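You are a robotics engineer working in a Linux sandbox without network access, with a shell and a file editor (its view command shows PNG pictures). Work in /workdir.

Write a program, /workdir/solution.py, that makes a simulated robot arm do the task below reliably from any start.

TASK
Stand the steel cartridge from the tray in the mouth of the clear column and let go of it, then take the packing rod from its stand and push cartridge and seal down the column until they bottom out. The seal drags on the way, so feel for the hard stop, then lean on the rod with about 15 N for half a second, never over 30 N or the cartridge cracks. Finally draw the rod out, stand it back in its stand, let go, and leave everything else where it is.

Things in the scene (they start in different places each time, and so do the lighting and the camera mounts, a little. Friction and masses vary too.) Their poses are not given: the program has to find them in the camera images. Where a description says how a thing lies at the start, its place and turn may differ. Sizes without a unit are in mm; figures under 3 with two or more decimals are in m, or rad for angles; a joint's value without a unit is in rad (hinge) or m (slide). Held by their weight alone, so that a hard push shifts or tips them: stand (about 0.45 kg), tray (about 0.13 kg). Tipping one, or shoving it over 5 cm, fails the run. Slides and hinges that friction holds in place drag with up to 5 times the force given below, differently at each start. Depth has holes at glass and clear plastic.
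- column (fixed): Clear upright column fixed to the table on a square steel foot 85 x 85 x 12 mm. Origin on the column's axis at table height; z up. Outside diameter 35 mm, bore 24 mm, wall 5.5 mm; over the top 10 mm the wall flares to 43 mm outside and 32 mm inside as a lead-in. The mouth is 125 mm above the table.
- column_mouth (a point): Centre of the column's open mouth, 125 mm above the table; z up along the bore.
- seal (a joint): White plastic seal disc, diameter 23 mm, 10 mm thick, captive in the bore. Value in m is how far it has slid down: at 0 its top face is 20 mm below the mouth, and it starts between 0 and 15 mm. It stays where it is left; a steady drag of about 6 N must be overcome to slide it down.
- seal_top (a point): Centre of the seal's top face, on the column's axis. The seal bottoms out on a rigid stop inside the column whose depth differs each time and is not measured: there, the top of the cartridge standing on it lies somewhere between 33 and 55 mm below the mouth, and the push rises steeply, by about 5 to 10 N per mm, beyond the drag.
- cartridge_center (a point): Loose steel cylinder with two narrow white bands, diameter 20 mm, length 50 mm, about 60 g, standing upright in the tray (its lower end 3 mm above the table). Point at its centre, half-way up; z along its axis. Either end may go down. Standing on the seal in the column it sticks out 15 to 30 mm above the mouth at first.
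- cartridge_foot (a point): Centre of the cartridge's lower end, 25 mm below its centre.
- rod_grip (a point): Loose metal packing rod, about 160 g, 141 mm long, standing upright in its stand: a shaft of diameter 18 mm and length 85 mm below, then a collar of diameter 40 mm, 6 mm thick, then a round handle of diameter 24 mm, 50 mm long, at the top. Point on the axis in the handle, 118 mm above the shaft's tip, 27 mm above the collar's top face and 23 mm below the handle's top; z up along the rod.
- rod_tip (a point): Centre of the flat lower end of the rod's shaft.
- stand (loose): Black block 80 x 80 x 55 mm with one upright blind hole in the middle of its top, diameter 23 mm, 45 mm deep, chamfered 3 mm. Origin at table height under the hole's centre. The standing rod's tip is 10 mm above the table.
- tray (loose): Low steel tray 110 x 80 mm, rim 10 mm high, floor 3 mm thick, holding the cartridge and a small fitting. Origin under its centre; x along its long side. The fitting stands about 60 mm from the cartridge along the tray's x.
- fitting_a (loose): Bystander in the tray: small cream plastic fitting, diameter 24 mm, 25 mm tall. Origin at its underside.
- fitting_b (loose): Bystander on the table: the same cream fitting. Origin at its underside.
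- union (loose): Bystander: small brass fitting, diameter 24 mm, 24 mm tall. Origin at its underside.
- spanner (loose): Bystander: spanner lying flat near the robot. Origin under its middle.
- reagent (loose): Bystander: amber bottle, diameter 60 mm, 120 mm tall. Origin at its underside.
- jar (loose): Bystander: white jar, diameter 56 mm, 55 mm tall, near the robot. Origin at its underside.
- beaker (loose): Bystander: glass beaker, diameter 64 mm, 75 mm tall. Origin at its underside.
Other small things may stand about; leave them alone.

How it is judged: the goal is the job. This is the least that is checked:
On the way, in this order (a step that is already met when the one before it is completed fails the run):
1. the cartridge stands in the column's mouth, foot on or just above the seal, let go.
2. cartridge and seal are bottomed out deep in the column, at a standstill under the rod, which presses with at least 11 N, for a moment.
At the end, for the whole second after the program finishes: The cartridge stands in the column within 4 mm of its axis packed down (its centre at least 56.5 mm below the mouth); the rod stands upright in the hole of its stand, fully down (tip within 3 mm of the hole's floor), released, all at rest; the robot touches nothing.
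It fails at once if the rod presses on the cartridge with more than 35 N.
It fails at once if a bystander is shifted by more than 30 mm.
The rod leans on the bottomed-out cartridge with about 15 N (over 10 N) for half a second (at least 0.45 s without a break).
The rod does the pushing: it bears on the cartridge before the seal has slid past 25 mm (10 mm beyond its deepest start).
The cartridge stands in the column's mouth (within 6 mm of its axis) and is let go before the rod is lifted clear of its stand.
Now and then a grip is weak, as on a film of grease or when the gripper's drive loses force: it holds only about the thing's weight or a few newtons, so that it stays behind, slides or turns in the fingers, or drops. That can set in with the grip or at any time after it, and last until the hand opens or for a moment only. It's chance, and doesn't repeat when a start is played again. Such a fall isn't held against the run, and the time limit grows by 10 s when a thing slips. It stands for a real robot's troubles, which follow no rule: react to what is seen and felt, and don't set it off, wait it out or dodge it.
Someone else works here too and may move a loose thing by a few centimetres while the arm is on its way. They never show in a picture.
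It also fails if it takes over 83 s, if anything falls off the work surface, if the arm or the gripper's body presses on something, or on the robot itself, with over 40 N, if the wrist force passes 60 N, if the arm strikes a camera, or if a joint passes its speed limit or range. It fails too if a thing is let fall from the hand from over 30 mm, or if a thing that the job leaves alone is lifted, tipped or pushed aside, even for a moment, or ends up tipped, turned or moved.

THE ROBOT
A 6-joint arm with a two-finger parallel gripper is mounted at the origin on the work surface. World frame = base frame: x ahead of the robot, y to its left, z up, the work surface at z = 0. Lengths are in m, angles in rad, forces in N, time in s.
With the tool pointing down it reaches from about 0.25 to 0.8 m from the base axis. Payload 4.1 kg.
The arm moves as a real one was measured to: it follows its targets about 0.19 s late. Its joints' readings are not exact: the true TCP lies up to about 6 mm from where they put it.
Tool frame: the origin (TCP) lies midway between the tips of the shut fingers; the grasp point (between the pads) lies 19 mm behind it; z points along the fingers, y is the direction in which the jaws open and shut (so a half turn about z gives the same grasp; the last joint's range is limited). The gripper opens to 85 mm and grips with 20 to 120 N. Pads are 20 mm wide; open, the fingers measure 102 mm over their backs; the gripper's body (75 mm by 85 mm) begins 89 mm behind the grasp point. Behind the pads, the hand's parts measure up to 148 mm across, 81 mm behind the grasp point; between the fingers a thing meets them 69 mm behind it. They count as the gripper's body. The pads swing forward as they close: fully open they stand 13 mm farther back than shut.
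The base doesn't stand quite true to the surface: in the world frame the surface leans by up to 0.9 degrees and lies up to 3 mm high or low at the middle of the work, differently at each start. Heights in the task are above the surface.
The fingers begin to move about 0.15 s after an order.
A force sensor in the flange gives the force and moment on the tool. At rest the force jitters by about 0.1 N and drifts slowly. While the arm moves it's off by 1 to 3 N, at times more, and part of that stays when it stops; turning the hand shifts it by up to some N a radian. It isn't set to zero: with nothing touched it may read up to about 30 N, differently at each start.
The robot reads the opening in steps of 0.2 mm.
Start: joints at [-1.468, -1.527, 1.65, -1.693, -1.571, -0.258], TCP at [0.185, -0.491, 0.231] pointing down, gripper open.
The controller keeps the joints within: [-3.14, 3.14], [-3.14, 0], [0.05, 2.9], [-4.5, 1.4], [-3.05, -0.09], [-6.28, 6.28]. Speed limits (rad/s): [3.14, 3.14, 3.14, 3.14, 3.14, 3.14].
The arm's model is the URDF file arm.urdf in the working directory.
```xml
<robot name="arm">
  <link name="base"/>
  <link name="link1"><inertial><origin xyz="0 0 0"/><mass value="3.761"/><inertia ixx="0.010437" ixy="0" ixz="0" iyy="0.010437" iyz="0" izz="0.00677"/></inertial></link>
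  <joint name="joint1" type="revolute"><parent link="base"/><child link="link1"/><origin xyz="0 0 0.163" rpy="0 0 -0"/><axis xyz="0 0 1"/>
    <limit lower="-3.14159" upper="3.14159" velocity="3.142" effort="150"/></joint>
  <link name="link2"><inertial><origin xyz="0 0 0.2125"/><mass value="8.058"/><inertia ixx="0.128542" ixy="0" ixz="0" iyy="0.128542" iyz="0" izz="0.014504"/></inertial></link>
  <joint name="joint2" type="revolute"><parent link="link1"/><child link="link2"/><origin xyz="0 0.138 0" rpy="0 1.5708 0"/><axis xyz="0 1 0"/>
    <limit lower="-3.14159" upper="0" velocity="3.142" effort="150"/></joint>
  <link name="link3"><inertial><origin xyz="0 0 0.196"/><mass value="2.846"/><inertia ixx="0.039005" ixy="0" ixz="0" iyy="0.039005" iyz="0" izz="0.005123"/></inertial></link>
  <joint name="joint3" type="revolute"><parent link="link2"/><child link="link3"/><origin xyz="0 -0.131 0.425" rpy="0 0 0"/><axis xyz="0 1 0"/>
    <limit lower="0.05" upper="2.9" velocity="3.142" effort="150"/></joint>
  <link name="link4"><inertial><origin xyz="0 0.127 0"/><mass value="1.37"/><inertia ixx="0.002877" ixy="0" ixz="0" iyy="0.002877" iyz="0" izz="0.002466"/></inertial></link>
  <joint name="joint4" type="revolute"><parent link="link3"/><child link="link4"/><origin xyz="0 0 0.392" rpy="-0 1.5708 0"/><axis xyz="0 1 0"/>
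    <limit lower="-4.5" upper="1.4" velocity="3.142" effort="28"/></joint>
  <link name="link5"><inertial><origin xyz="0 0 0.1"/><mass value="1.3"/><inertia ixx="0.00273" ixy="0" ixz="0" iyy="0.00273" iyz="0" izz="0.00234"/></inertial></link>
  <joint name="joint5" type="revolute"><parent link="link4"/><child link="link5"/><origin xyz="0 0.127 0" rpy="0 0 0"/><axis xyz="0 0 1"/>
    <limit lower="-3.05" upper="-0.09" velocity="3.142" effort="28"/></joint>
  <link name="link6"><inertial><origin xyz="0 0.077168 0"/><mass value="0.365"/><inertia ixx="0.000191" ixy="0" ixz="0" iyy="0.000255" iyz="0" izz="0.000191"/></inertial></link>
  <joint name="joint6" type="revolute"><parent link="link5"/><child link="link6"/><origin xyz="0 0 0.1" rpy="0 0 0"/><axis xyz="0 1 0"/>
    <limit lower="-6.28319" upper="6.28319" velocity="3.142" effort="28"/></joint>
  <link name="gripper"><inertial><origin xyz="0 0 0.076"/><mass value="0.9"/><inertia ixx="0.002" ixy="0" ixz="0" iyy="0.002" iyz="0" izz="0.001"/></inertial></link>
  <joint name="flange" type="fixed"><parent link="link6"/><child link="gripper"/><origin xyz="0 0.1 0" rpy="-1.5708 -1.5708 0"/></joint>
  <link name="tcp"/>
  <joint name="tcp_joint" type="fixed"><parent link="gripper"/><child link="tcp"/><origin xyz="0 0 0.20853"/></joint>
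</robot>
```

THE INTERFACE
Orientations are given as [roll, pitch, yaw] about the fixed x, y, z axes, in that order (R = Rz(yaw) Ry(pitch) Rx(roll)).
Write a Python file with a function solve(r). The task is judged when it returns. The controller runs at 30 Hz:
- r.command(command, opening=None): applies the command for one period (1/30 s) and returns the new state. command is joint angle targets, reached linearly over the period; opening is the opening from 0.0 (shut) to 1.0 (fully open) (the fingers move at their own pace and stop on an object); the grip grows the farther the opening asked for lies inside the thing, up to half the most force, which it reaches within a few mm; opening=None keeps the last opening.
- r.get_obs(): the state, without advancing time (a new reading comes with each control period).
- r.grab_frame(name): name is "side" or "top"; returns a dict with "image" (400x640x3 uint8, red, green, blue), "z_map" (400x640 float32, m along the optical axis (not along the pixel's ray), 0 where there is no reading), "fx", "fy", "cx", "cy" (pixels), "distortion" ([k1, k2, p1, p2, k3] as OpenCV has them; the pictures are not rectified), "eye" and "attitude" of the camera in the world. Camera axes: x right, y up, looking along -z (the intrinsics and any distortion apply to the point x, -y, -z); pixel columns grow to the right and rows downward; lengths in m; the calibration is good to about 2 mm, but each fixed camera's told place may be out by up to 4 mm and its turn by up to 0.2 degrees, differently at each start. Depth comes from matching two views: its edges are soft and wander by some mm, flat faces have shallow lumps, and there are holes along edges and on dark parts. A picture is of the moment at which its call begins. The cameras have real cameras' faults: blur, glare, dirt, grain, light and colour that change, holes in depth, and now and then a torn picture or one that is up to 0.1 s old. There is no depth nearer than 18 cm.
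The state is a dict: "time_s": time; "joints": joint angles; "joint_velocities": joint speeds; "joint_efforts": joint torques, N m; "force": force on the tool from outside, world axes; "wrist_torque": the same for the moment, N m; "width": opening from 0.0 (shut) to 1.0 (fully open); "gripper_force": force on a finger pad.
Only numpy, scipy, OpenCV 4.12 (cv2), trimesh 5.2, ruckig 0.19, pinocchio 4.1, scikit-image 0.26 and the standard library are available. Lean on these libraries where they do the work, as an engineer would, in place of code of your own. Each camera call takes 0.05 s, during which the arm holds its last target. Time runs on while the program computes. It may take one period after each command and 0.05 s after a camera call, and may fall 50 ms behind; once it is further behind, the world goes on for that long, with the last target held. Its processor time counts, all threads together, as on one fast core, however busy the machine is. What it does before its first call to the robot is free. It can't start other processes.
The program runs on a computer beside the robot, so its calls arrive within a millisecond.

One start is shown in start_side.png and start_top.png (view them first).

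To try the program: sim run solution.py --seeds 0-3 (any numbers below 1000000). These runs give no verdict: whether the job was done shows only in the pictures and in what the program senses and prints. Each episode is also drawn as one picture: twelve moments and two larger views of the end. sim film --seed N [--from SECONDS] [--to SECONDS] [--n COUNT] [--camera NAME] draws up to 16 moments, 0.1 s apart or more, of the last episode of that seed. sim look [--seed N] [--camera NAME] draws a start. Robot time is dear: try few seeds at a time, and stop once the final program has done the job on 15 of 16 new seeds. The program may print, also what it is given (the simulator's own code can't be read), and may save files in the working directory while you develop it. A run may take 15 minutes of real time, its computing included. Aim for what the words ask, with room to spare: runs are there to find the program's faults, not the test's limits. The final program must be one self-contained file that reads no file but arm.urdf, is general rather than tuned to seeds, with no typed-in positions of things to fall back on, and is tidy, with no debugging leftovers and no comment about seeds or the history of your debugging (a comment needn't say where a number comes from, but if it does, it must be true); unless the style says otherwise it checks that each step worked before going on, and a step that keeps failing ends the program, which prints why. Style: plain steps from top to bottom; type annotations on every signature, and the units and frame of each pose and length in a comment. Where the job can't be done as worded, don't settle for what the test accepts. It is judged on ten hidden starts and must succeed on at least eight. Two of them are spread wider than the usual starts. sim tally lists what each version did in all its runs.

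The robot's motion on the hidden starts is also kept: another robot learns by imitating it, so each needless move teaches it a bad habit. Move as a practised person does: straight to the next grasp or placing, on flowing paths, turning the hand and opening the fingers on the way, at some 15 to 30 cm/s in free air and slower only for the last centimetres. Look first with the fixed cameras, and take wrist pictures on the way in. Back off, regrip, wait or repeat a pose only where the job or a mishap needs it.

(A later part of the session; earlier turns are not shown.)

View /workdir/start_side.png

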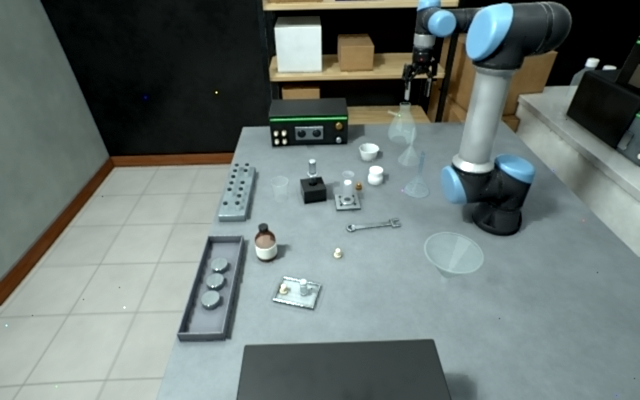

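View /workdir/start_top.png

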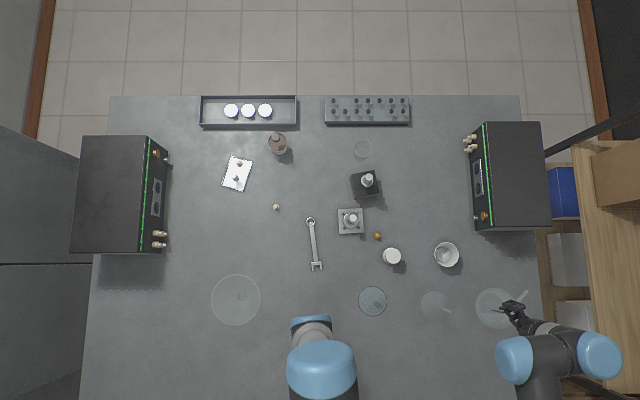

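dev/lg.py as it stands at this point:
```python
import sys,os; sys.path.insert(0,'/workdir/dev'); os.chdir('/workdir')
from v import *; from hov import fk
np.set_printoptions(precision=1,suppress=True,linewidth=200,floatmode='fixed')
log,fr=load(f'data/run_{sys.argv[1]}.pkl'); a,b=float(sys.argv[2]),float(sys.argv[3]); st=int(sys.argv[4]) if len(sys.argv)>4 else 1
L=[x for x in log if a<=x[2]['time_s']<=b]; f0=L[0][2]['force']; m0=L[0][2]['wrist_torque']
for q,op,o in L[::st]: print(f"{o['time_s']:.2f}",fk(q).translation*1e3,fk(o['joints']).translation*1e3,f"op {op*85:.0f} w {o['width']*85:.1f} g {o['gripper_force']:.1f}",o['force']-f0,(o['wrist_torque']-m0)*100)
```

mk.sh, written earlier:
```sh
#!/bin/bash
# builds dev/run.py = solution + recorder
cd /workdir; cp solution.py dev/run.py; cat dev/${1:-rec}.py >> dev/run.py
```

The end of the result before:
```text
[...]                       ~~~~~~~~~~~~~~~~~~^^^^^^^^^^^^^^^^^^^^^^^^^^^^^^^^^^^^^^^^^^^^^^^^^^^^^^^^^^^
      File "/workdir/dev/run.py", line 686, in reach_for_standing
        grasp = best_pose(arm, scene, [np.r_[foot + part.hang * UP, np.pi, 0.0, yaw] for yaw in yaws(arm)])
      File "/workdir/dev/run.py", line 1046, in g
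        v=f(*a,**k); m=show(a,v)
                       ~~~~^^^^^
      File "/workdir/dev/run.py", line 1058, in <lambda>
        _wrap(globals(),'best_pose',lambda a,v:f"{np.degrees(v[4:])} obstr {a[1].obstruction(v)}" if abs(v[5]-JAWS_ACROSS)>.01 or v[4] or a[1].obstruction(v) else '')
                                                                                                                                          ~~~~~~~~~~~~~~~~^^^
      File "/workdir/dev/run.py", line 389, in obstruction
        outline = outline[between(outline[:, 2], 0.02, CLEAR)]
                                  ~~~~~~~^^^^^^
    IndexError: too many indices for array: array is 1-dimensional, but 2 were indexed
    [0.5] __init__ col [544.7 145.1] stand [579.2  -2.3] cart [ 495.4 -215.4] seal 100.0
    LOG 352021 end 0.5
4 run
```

```bash
cd /workdir; wc -l solution.py; grep -n "^def \|^class " solution.py | awk -F'[ (:]' '{print $3}' | sort | uniq -d; grep -n "best_pose\|obstruction" dev/rec.py; n=$(grep -n "^def _inject():$" dev/inj.py | cut -d: -f1); tail -n +$n dev/inj.py > dev/inj_tail.py; cat dev/rec.py dev/inj_tail.py > dev/inj.py; dev/mk.sh inj; echo "MODE=(2,0.55)" >> dev/run.py;  sim run dev/run.py --seeds 14-17
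```

```text
1024 solution.py
30:_wrap(Scene,'obstruction',lambda a,v:f'{v}' if v else '')
35:_wrap(globals(),'best_pose',lambda a,v:f"{np.degrees(v[4:])}" if abs(v[5]-JAWS_ACROSS)>.01 or v[4] else '')
seed 14: ran (21.03 s, 0.52 s of it while the program computed)
  peaks (forces smoothed over 0.04 s; joint_speed as a share of its limit): {'wrist_N': 41.8, 'joint_speed': 0.29}
  printed:
    [0.8] __init__ col [ 509.0 -339.9] stand [456.5 -75.6] cart [515.3 303.0] seal 104.8
    [5.0] correct [-3.5  2.8  2.1]
    [5.0] search 0.85 [0.0 0.0]
    [10.4] correct [ 0.7 -0.8  0.2]
    [10.4] held_foot [ -0.4  -2.3 -32.6]
    [12.8] lower touch z 104.0 F [-0.9  1.0  7.4]
    [13.1] set_down [ 1.6 -3.2 -0.9]
    [15.4] correct [-0.8  1.0  0.6]
    [15.4] search 0.92 [0.0 0.0]
    [17.4] WEAK GRIP
    Rod: the hand bumped into something.
    Rod: the hand bumped into something.
    Rod: the hand bumped into something.
    Rod: the hand bumped into something.
    Rod: the hand bumped into something.
    Stopped: the cartridge could not be packed down.
    LOG 339843 end 19.7
seed 15: ran (31.87 s, 0.41 s of it while the program computed)
  peaks (forces smoothed over 0.04 s; joint_speed as a share of its limit): {'wrist_N': 10.76, 'joint_speed': 0.51}
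  printed:
    [0.7] __init__ col [494.9 314.9] stand [566.8 160.9] cart [ 497.7 -320.1] seal 100.5
    [3.1] correct [-4.2  3.8  1.0]
    [3.1] search 0.78 [0.4 7.4]
    [8.5] correct [ 2.1 -0.4  0.8]
    [8.5] held_foot [  0.5  -1.4 -36.2]
    [10.6] lower touch z 100.9 F [-2.1 -0.9  8.7]
    [10.9] set_down [0.0 0.0 0.3]
    [12.8] correct [-0.7  0.0 -0.1]
    [12.8] search 0.87 [0.0 0.0]
    [15.5] INJECT
    Rod: it has slipped out of the fingers.
    [17.0] top_of None
    [17.0] top_of None
    [21.1] top_of None
    [21.1] top_of None
    [21.2] find_fallen [601.1 377.0   8.9] [ 88.9 -44.0  12.2]
    [21.5] find_fallen [602.1 377.3   8.5] [ 88.9 -44.1  12.6]
    [21.5] best_pose [ -25.0 -206.4]
    [28.3] WEAK GRIP
    Gripping the rod afresh.
    Stopped: the hand has no room or no reach there.
    LOG 319931 end 30.6
seed 16: stopped at 55.89 s: the program stopped with an error, or used up its computing time (55.89 s, 0.38 s of it while the program computed)
  peaks (forces smoothed over 0.04 s; joint_speed as a share of its limit): {'wrist_N': 18.32, 'joint_speed': 0.66}
  printed:
    Traceback (most recent call last):
      File "/workdir/dev/run.py", line 1070, in solve
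        _pk.dump((_R.log,_R.frames),open(f"/workdir/data/run_{tag}.pkl","wb"))
        ~~~~~~~~^^^^^^^^^^^^^^^^^^^^^^^^^^^^^^^^^^^^^^^^^^^^^^^^^^^^^^^^^^^^^^
    OSError: [Errno 27] File too large
    [0.6] __init__ col [ 538.9 -181.1] stand [481.7 290.9] cart [597.7  11.5] seal 98.4
    [4.1] correct [-5.0 -2.9  1.9]
    [4.1] search 0.83 [0.0 0.0]
    [7.9] correct [-0.0 -0.1  0.9]
    [7.9] held_foot [  0.2   0.7 -26.5]
    [10.0] lower touch z 98.8 F [-1.6  0.6  7.0]
    [10.3] set_down [ 0.0 -0.0  0.3]
    [13.3] correct [ 0.5  1.1 -1.2]
    [13.3] search 0.85 [-2.5  0.3]
    [16.0] INJECT
    Rod: it has slipped out of the fingers.
    [16.8] top_of None
    [16.8] top_of None
    [20.1] top_of None
    [20.1] top_of None
    [20.2] find_fallen [499.3 155.0   9.8] [ 23.3 -96.7  10.4]
    [20.5] find_fallen [498.7 154.7   9.6] [ 24.2 -96.5   9.8]
    [20.5] best_pose [ -45.0 -255.9]
    [27.6] best_pose [  39.4 -255.0]
    [29.7] held_foot [   2.1   -1.4 -110.6]
    [29.7] search 0.96 [-2.5  0.3]
    [32.5] lower touch z 16.5 F [-0.9  0.1  7.2]
    [32.8] set_down [-0.2  0.1  6.3]
    [33.8] top_of [  2.4   2.3 150.5]
    [33.8] best_pose [   0.0 -270.0]
    [35.4] correct [-0.0 -0.3  0.3]
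    [35.4] search 0.87 [-2.5  0.3]
    [36.9] WEAK GRIP
    Gripping the rod afresh.
    [38.7] best_pose [   0.0 -270.0]
    [41.4] correct [ 1.7 -1.2  0.8]
    [41.4] held_foot [ -2.3  -0.4 -93.8]
    Hard stop felt 52 mm below the mouth, after a drag of 7.2 N.
    [48.7] lean peak 19.9
    [49.2] best_pose [   0.0 -270.0]
    [52.0] correct [-1.4  1.1 -1.1]
    [52.0] held_foot [  -2.9   -3.4 -103.4]
    [52.0] search 0.92 [-2.5  0.3]
    [54.5] lower touch z 10.0 F [-1.0 -0.3  5.3]
    [54.8] set_down [ 0.0  0.0 -0.1]
    [55.9] top_of [  1.5   1.6 150.3]
    Done: the cartridge is packed and the rod is back in its stand.
    LOG 332166 end 55.9
seed 17: stopped at 57.40 s: the program stopped with an error, or used up its computing time (57.4 s, 0.25 s of it while the program computed)
  peaks (forces smoothed over 0.04 s; joint_speed as a share of its limit): {'wrist_N': 17.62, 'joint_speed': 0.79}
  printed:
    Traceback (most recent call last):
      File "/workdir/dev/run.py", line 1070, in solve
        _pk.dump((_R.log,_R.frames),open(f"/workdir/data/run_{tag}.pkl","wb"))
        ~~~~~~~~^^^^^^^^^^^^^^^^^^^^^^^^^^^^^^^^^^^^^^^^^^^^^^^^^^^^^^^^^^^^^^
    OSError: [Errno 27] File too large
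    [0.6] __init__ col [544.7 145.1] stand [579.2  -2.3] cart [ 495.4 -215.4] seal 100.0
    [3.2] correct [-8.8  5.6  2.6]
    [3.2] search 0.95 [0.0 0.0]
    [4.8] WEAK GRIP
    Gripping the cartridge afresh.
    [9.0] correct [ 2.5  0.4 -0.4]
    [9.0] held_foot [ -0.5  -2.9 -36.9]
    [11.4] lower touch z 99.8 F [-1.5 -0.2  8.1]
    [11.7] set_down [ 1.2  2.9 -0.3]
    [13.6] correct [-0.3 -0.8 -0.1]
    [13.6] search 0.85 [0.0 0.0]
    [16.3] INJECT
    Rod: it has slipped out of the fingers.
    [17.8] top_of None
    [17.8] top_of None
    [21.4] top_of None
    [21.4] top_of None
    [21.4] find_fallen [698.9 252.8   8.0] [ 53.4 -83.6  12.8]
    [21.8] find_fallen [698.6 253.4   7.5] [ 53.5 -83.4  13.2]
    [21.8] obstruction 62
    [21.8] obstruction 50
    [21.8] obstruction 35
    [21.8] obstruction 20
    [21.8] best_pose [  -0.0 -237.3]
    [29.3] obstruction 16
    [29.3] best_pose [ 82.4 -90.0]
    [32.5] held_foot [  -1.4    5.6 -105.1]
    [32.5] search 0.93 [0.0 0.0]
    [35.4] lower touch z 14.1 F [0.1 0.3 5.9]
    [35.7] set_down [0.0 0.1 3.9]
    [36.8] top_of [  4.4  -3.0 150.5]
    [38.9] correct [-0.3 -0.5  0.1]
    [38.9] search 0.86 [0.0 0.0]
    [42.5] correct [1.1 0.7 0.2]
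    [42.5] held_foot [ -2.6  -2.4 -95.5]
    Hard stop felt 54 mm below the mouth, after a drag of 12.8 N.
    [50.4] lean peak 20.3
    [52.6] correct [-1.0 -0.4 -0.3]
    [52.6] held_foot [  -6.0  -10.1 -110.1]
    [52.6] search 0.90 [0.0 0.0]
    [56.0] lower touch z 0.1 F [-0.9  0.7  7.0]
    [56.3] set_down [  0.1   0.1 -10.0]
    [57.4] top_of [  1.0  -4.3 149.1]
    Done: the cartridge is packed and the rod is back in its stand.
    LOG 352021 end 57.4
seed 14 drawn, picture: /workdir/pics/film_35_14.png
seed 15 drawn, picture: /workdir/pics/film_35_15.png
seed 16 drawn, picture: /workdir/pics/film_35_16.png
seed 17 drawn, picture: /workdir/pics/film_35_17.png
4 run
```

```bash
cd /workdir; python dev/lg.py 339843 16.6 19.7 1; sim film --seed 14 --from 17 --to 19.7 --n 8
```

View /workdir/pics/film_35_14.png

View /workdir/pics/film_35_17.png

```text
16.61 [459.4 -77.9 107.0] [459.4 -77.9 107.2] op 0 w 35.2 g 0.0 [0.0 0.0 0.0] [0.0 0.0 0.0]
16.64 [459.4 -77.9 107.0] [459.4 -77.9 107.1] op 0 w 30.2 g 0.0 [ 0.1  0.2 -0.1] [-1.4  0.1 -0.8]
16.68 [459.4 -77.9 107.0] [459.4 -77.9 107.1] op 0 w 25.3 g 0.2 [ 0.3 -0.2 -0.2] [-1.9 -2.9 -2.0]
16.71 [459.4 -77.9 107.0] [459.7 -78.0 107.3] op 0 w 21.4 g 61.3 [-0.4  0.4  9.6] [11.7 44.7 -2.0]
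16.74 [459.4 -77.9 107.0] [459.7 -78.0 107.4] op 0 w 21.4 g 60.3 [-0.8  0.4  6.9] [19.9 35.2 -2.6]
16.77 [459.4 -77.9 107.0] [459.7 -78.0 107.4] op 0 w 21.4 g 60.3 [-0.6  0.5  7.1] [19.9 31.7 -1.4]
16.81 [459.4 -77.9 107.0] [459.7 -78.0 107.4] op 0 w 21.4 g 60.3 [-0.9  0.4  7.1] [18.4 32.1 -1.7]
16.84 [459.4 -77.9 107.2] [459.7 -78.0 107.4] op 0 w 21.4 g 60.3 [-0.7  0.6  6.8] [19.0 34.1 -1.3]
16.88 [459.4 -77.9 107.6] [459.7 -78.0 107.4] op 0 w 21.4 g 60.3 [-0.6  0.3  7.0] [19.7 31.1 -2.3]
16.91 [459.4 -77.9 108.6] [459.6 -78.0 107.4] op 0 w 21.4 g 60.2 [-0.5  0.1  5.6] [18.4 22.4 -2.9]
16.94 [459.4 -77.9 110.1] [459.6 -77.9 107.5] op 0 w 21.4 g 59.8 [0.4 0.4 2.4] [10.9  2.3 -0.7]
16.98 [459.3 -77.8 112.3] [459.5 -77.9 107.6] op 0 w 21.4 g 59.5 [-0.0  0.3 -1.5] [-3.2  0.1 -1.7]
17.01 [459.3 -77.8 115.4] [459.3 -77.8 107.9] op 0 w 21.4 g 59.5 [ 0.1  0.4 -2.4] [ 1.5  1.4 -0.9]
17.04 [459.3 -77.8 119.4] [459.2 -77.8 108.6] op 0 w 21.4 g 59.5 [-0.3  0.5 -2.4] [ 0.3  0.6 -1.2]
17.07 [459.3 -77.8 124.3] [459.1 -77.7 109.9] op 0 w 21.4 g 59.5 [ 0.5  0.4 -2.7] [-0.6  1.8 -0.6]
17.11 [459.2 -77.7 130.0] [459.1 -77.7 111.8] op 0 w 21.4 g 59.5 [-0.0  0.0 -3.1] [-0.6  0.8 -1.5]
17.14 [459.2 -77.7 136.2] [459.1 -77.7 114.3] op 0 w 21.4 g 59.5 [ 0.4 -0.4 -2.7] [-0.3  1.4 -2.2]
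17.18 [459.1 -77.6 143.0] [459.1 -77.7 117.5] op 0 w 21.4 g 59.5 [ 0.3  0.3 -3.1] [-0.9  0.8 -0.4]
17.21 [459.1 -77.6 150.1] [459.1 -77.7 121.4] op 0 w 21.4 g 59.5 [-0.2 -0.1 -3.8] [-0.6  0.1 -0.8]
17.24 [459.0 -77.5 157.4] [459.1 -77.7 126.0] op 0 w 21.4 g 59.5 [-0.2  0.8 -3.7] [-1.5  1.2  0.7]
17.27 [459.0 -77.5 164.7] [459.2 -77.7 131.2] op 0 w 21.4 g 59.5 [-0.9  1.2 -2.7] [-0.3  0.4 -1.4]
17.31 [458.9 -77.4 172.1] [459.2 -77.7 136.9] op 0 w 21.4 g 59.5 [-0.1  0.4 -3.8] [-1.3  1.9 -0.9]
17.34 [458.9 -77.4 179.4] [459.3 -77.7 143.1] op 0 w 21.4 g 59.4 [-1.1  0.1 -3.2] [-6.4 32.9 -1.6]
17.38 [458.8 -77.3 186.7] [459.3 -77.7 149.6] op 0 w 21.4 g 59.4 [-0.3  0.7 -2.7] [ 0.3 -0.6 -2.7]
17.41 [458.8 -77.3 194.1] [459.3 -77.7 156.3] op 0 w 22.6 g 31.4 [ 0.2  1.0 -2.0] [ 1.8  0.5 -2.1]
17.44 [459.3 -77.6 163.2] [459.4 -77.7 163.2] op 0 w 22.9 g 19.4 [ 0.1  1.1 -2.5] [-0.1  1.2 -0.7]
17.48 [459.0 -77.5 156.3] [459.6 -77.8 169.4] op 0 w 23.1 g 13.8 [0.1 0.7 3.5] [ 1.7  8.5 -1.6]
17.51 [459.0 -77.5 156.3] [460.2 -78.0 171.8] op 0 w 20.9 g 65.3 [0.9 0.4 3.4] [-5.4 -7.9 -1.1]
17.54 [459.0 -77.5 156.3] [460.1 -78.0 170.3] op 0 w 20.9 g 65.3 [ 0.0  0.0 -0.8] [-1.9 -1.9 -2.4]
17.57 [459.0 -77.5 156.3] [459.7 -77.8 167.4] op 0 w 20.9 g 65.3 [-0.1 -0.5 -2.7] [0.3 2.6 0.3]
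17.61 [459.0 -77.5 156.3] [459.4 -77.7 164.6] op 0 w 20.9 g 65.3 [-0.4 -0.0 -3.2] [ 1.3  3.0 -1.5]
17.64 [459.0 -77.5 156.3] [459.1 -77.6 162.3] op 0 w 20.9 g 65.3 [ 0.0 -0.6 -2.9] [ 0.8  3.0 -1.2]
17.68 [459.0 -77.5 156.3] [459.0 -77.5 160.6] op 0 w 20.9 g 65.3 [ 0.2  0.1 -2.3] [-0.4 -1.5 -2.0]
17.71 [459.0 -77.5 156.3] [459.0 -77.5 159.3] op 0 w 20.9 g 65.3 [-0.5  0.8 -1.8] [ 0.2 -1.1  0.2]
17.74 [459.0 -77.5 156.3] [459.0 -77.5 158.4] op 0 w 20.9 g 65.3 [-0.4  0.6 -2.3] [-2.0 -1.3 -1.2]
17.77 [459.0 -77.5 156.3] [458.9 -77.5 157.7] op 0 w 20.9 g 65.3 [-0.4  0.7 -2.1] [-0.2 -0.3 -0.7]
17.81 [459.0 -77.5 156.3] [458.9 -77.5 157.3] op 0 w 20.9 g 65.3 [-0.9  0.8 -2.1] [ 0.7 -0.6 -1.3]
17.84 [459.0 -77.5 156.3] [458.9 -77.5 156.9] op 0 w 20.9 g 65.3 [-0.7 -0.1 -2.1] [ 0.2 -1.0 -1.9]
17.88 [459.1 -77.5 155.3] [458.9 -77.5 156.7] op 0 w 20.9 g 65.3 [-0.7 -0.1 -1.9] [-1.5 -0.0  0.2]
17.91 [459.1 -77.6 154.3] [458.9 -77.5 156.5] op 0 w 20.9 g 65.3 [-0.9  0.2 -1.6] [-0.3  0.4 -0.1]
17.94 [459.1 -77.6 153.3] [459.0 -77.5 156.3] op 0 w 20.9 g 65.3 [-0.6 -0.1 -1.8] [-0.0 -0.4 -1.0]
17.98 [459.1 -77.6 152.3] [459.0 -77.5 155.9] op 0 w 20.9 g 65.3 [-0.2  0.2 -1.7] [-0.4 -0.2 -2.5]
18.01 [459.1 -77.6 151.3] [459.0 -77.5 155.3] op 0 w 20.9 g 65.3 [-0.4 -0.0 -1.5] [-0.2 -0.6  0.2]
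18.04 [459.1 -77.6 150.3] [459.0 -77.5 154.6] op 0 w 20.9 g 65.3 [ 0.1 -0.0 -2.1] [ 0.3  0.8 -2.0]
18.07 [459.1 -77.6 149.3] [459.0 -77.5 153.9] op 0 w 20.9 g 65.3 [ 0.4 -0.5 -1.9] [ 0.5 -0.2 -2.0]
18.11 [459.1 -77.6 148.3] [459.0 -77.5 153.0] op 0 w 20.9 g 65.3 [ 1.0 -0.1 -1.9] [-0.8  1.0 -1.4]
18.14 [459.1 -77.6 147.3] [459.0 -77.5 152.2] op 0 w 20.9 g 65.3 [ 0.6 -0.4 -1.8] [ 0.7  1.3 -1.7]
18.18 [459.1 -77.6 146.3] [459.0 -77.5 151.3] op 0 w 20.9 g 65.3 [ 0.5  0.0 -1.9] [ 0.0  0.2 -1.6]
18.21 [459.1 -77.6 145.3] [459.0 -77.5 150.3] op 0 w 20.9 g 65.3 [ 0.2 -0.0 -1.7] [-0.1 -0.9 -2.9]
18.24 [459.1 -77.6 144.3] [459.0 -77.6 149.3] op 0 w 20.9 g 65.3 [ 0.2 -0.1 -2.0] [-1.2 -1.7 -1.9]
18.27 [459.1 -77.6 143.3] [459.0 -77.6 148.4] op 0 w 20.9 g 65.3 [-0.2 -0.3 -1.6] [ 1.1 -0.6 -2.7]
18.31 [459.1 -77.6 142.3] [459.0 -77.6 147.4] op 0 w 20.9 g 65.3 [-0.2 -0.2 -1.9] [-0.4 -1.3 -2.6]
18.34 [459.1 -77.6 141.3] [459.0 -77.6 146.4] op 0 w 20.9 g 65.3 [-0.3 -0.2 -2.5] [ 0.7  1.3 -0.1]
18.38 [459.2 -77.6 140.3] [459.0 -77.6 145.4] op 0 w 20.9 g 65.3 [ 0.1 -0.3 -2.1] [ 0.2 -0.2 -2.1]
18.41 [459.2 -77.7 139.3] [459.0 -77.6 144.4] op 0 w 20.9 g 65.3 [ 0.6 -0.4 -2.0] [-0.4  0.5 -2.8]
18.44 [459.2 -77.7 138.3] [459.0 -77.6 143.4] op 0 w 20.9 g 65.3 [ 0.3 -0.5 -1.9] [ 0.6  0.1 -1.6]
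18.48 [459.2 -77.7 137.3] [459.1 -77.6 142.4] op 0 w 20.9 g 65.3 [ 0.2 -0.2 -2.0] [ 0.7 -0.8 -2.3]
18.51 [459.2 -77.7 136.3] [459.1 -77.6 141.4] op 0 w 20.9 g 65.3 [ 0.2  0.6 -1.9] [ 0.5 -0.5 -3.3]
18.54 [459.2 -77.7 135.3] [459.1 -77.6 140.4] op 0 w 20.9 g 65.3 [ 0.3  0.5 -1.9] [ 1.1  1.2 -2.3]
18.57 [459.2 -77.7 134.3] [459.1 -77.6 139.4] op 0 w 20.9 g 65.3 [-0.1  0.4 -2.2] [ 1.3  1.3 -1.5]
18.61 [459.2 -77.7 133.3] [459.1 -77.6 138.4] op 0 w 20.9 g 65.3 [ 0.2 -0.1 -2.5] [-0.8  2.5 -2.4]
18.64 [459.2 -77.7 132.3] [459.1 -77.6 137.5] op 0 w 20.9 g 65.3 [-0.0  0.6 -2.1] [ 0.4  0.4 -0.1]
18.68 [459.2 -77.7 131.3] [459.1 -77.6 136.5] op 0 w 20.9 g 65.3 [-0.3 -0.2 -1.6] [ 0.5 -0.2 -2.7]
18.71 [459.2 -77.7 130.3] [459.1 -77.6 135.5] op 0 w 20.9 g 65.3 [ 0.4 -0.4 -1.8] [ 0.6 -0.2 -1.2]
18.74 [459.2 -77.7 129.3] [459.1 -77.6 134.5] op 0 w 20.9 g 65.3 [-0.1 -0.0 -0.9] [ 0.2  0.2 -1.7]
18.77 [459.2 -77.7 128.3] [459.1 -77.7 133.4] op 0 w 20.9 g 65.3 [-0.2  0.6 -1.7] [ 0.3 -1.9 -1.4]
18.81 [459.2 -77.7 127.3] [459.1 -77.7 132.4] op 0 w 20.9 g 65.3 [ 0.2  0.7 -1.9] [ 0.6 -0.1 -0.6]
18.84 [459.3 -77.7 126.3] [459.1 -77.7 131.5] op 0 w 20.9 g 65.3 [ 0.1  0.1 -1.4] [ 0.9 -0.9  0.0]
18.88 [459.3 -77.8 125.3] [459.1 -77.7 130.5] op 0 w 20.9 g 65.3 [ 0.2  0.1 -1.5] [ 1.5 -0.6 -1.2]
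18.91 [459.3 -77.8 124.3] [459.1 -77.7 129.5] op 0 w 20.9 g 65.3 [ 0.4  0.2 -2.0] [-0.0 -1.0 -1.6]
18.94 [459.3 -77.8 123.3] [459.1 -77.7 128.5] op 0 w 20.9 g 65.3 [ 0.4  0.0 -2.0] [ 0.5 -0.3 -2.5]
18.98 [459.3 -77.8 122.3] [459.2 -77.7 127.5] op 0 w 20.9 g 65.3 [-0.4  0.0 -1.9] [ 1.1 -1.0 -1.3]
19.01 [459.3 -77.8 121.3] [459.2 -77.7 126.5] op 0 w 20.9 g 65.3 [-0.5  0.2 -1.7] [-0.0 -0.0 -3.3]
19.04 [459.3 -77.8 120.3] [459.2 -77.7 125.4] op 0 w 20.9 g 65.3 [ 0.0 -0.3 -2.3] [ 0.2  1.2 -1.8]
19.07 [459.3 -77.8 119.3] [459.2 -77.7 124.5] op 0 w 20.9 g 65.3 [ 0.3  0.2 -2.4] [-0.6 -0.1 -2.3]
19.11 [459.3 -77.8 118.3] [459.2 -77.7 123.5] op 0 w 20.9 g 65.3 [ 0.2 -0.4 -2.2] [-0.6  1.2 -2.9]
19.14 [459.3 -77.8 117.3] [459.2 -77.7 122.5] op 0 w 20.9 g 65.3 [ 0.0 -0.0 -1.6] [ 0.1 -0.9 -1.2]
19.18 [459.3 -77.8 116.3] [459.2 -77.7 121.5] op 0 w 20.9 g 65.3 [-0.2 -0.6 -1.5] [ 0.4 -0.3 -0.8]
19.21 [459.3 -77.8 115.3] [459.2 -77.7 120.5] op 0 w 20.9 g 65.3 [-0.0 -0.3 -2.4] [ 0.7 -2.1 -1.5]
19.24 [459.3 -77.8 114.3] [459.2 -77.7 119.5] op 0 w 20.9 g 65.3 [ 0.5  0.3 -1.8] [-0.3 -0.5  0.6]
19.27 [459.3 -77.8 113.3] [459.2 -77.7 118.5] op 0 w 20.9 g 65.3 [ 0.5  0.5 -1.7] [-0.2 -0.3  0.4]
19.31 [459.3 -77.8 112.3] [459.2 -77.8 117.5] op 0 w 20.9 g 65.3 [-0.1  0.3 -2.2] [-0.2 -1.3 -1.0]
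19.34 [459.4 -77.8 111.3] [459.2 -77.8 116.5] op 0 w 20.9 g 65.3 [-0.2  0.2 -1.7] [ 2.0 -1.7  0.5]
19.38 [459.4 -77.9 110.3] [459.2 -77.8 115.4] op 0 w 20.9 g 65.3 [-0.3  0.2 -1.6] [-0.7 -0.8  0.1]
19.41 [459.4 -77.9 109.3] [459.2 -77.8 114.5] op 0 w 20.9 g 65.3 [ 0.1  0.3 -1.2] [-0.5 -0.3 -0.4]
19.44 [459.4 -77.9 108.3] [459.2 -77.8 113.5] op 0 w 20.9 g 65.3 [ 0.3  0.1 -1.1] [-0.3 -2.2 -0.1]
19.48 [459.4 -77.9 107.3] [459.3 -77.8 112.5] op 0 w 20.9 g 65.3 [ 0.3  0.0 -1.2] [ 0.3  0.2 -1.0]
19.51 [459.4 -77.9 106.3] [459.3 -77.8 111.5] op 0 w 20.9 g 66.0 [-0.6  0.8  3.4] [ 8.9 22.4 -1.3]
19.54 [459.4 -77.9 106.3] [459.7 -78.1 111.0] op 0 w 20.9 g 68.6 [-5.3  1.5 29.8] [ 56.8 226.8  -2.3]
19.57 [459.4 -77.8 111.1] [460.1 -78.4 110.9] op 0 w 20.9 g 69.8 [-9.3  2.6 43.1] [ 93.9 379.2  -4.2]
19.61 [459.4 -77.8 110.9] [460.3 -78.6 110.8] op 0 w 20.9 g 70.1 [-11.3   3.6  47.4] [114.6 453.2  -5.1]
19.64 [459.4 -77.8 110.8] [460.4 -78.5 111.0] op 0 w 20.9 g 69.1 [-7.9  2.7 34.7] [ 90.5 299.3  -2.0]
19.68 [459.4 -77.8 111.0] [460.3 -78.4 111.1] op 0 w 20.9 g 68.4 [-5.8  2.5 26.6] [ 71.2 229.7  -3.3]
picture: /workdir/pics/part_1_14.png
```

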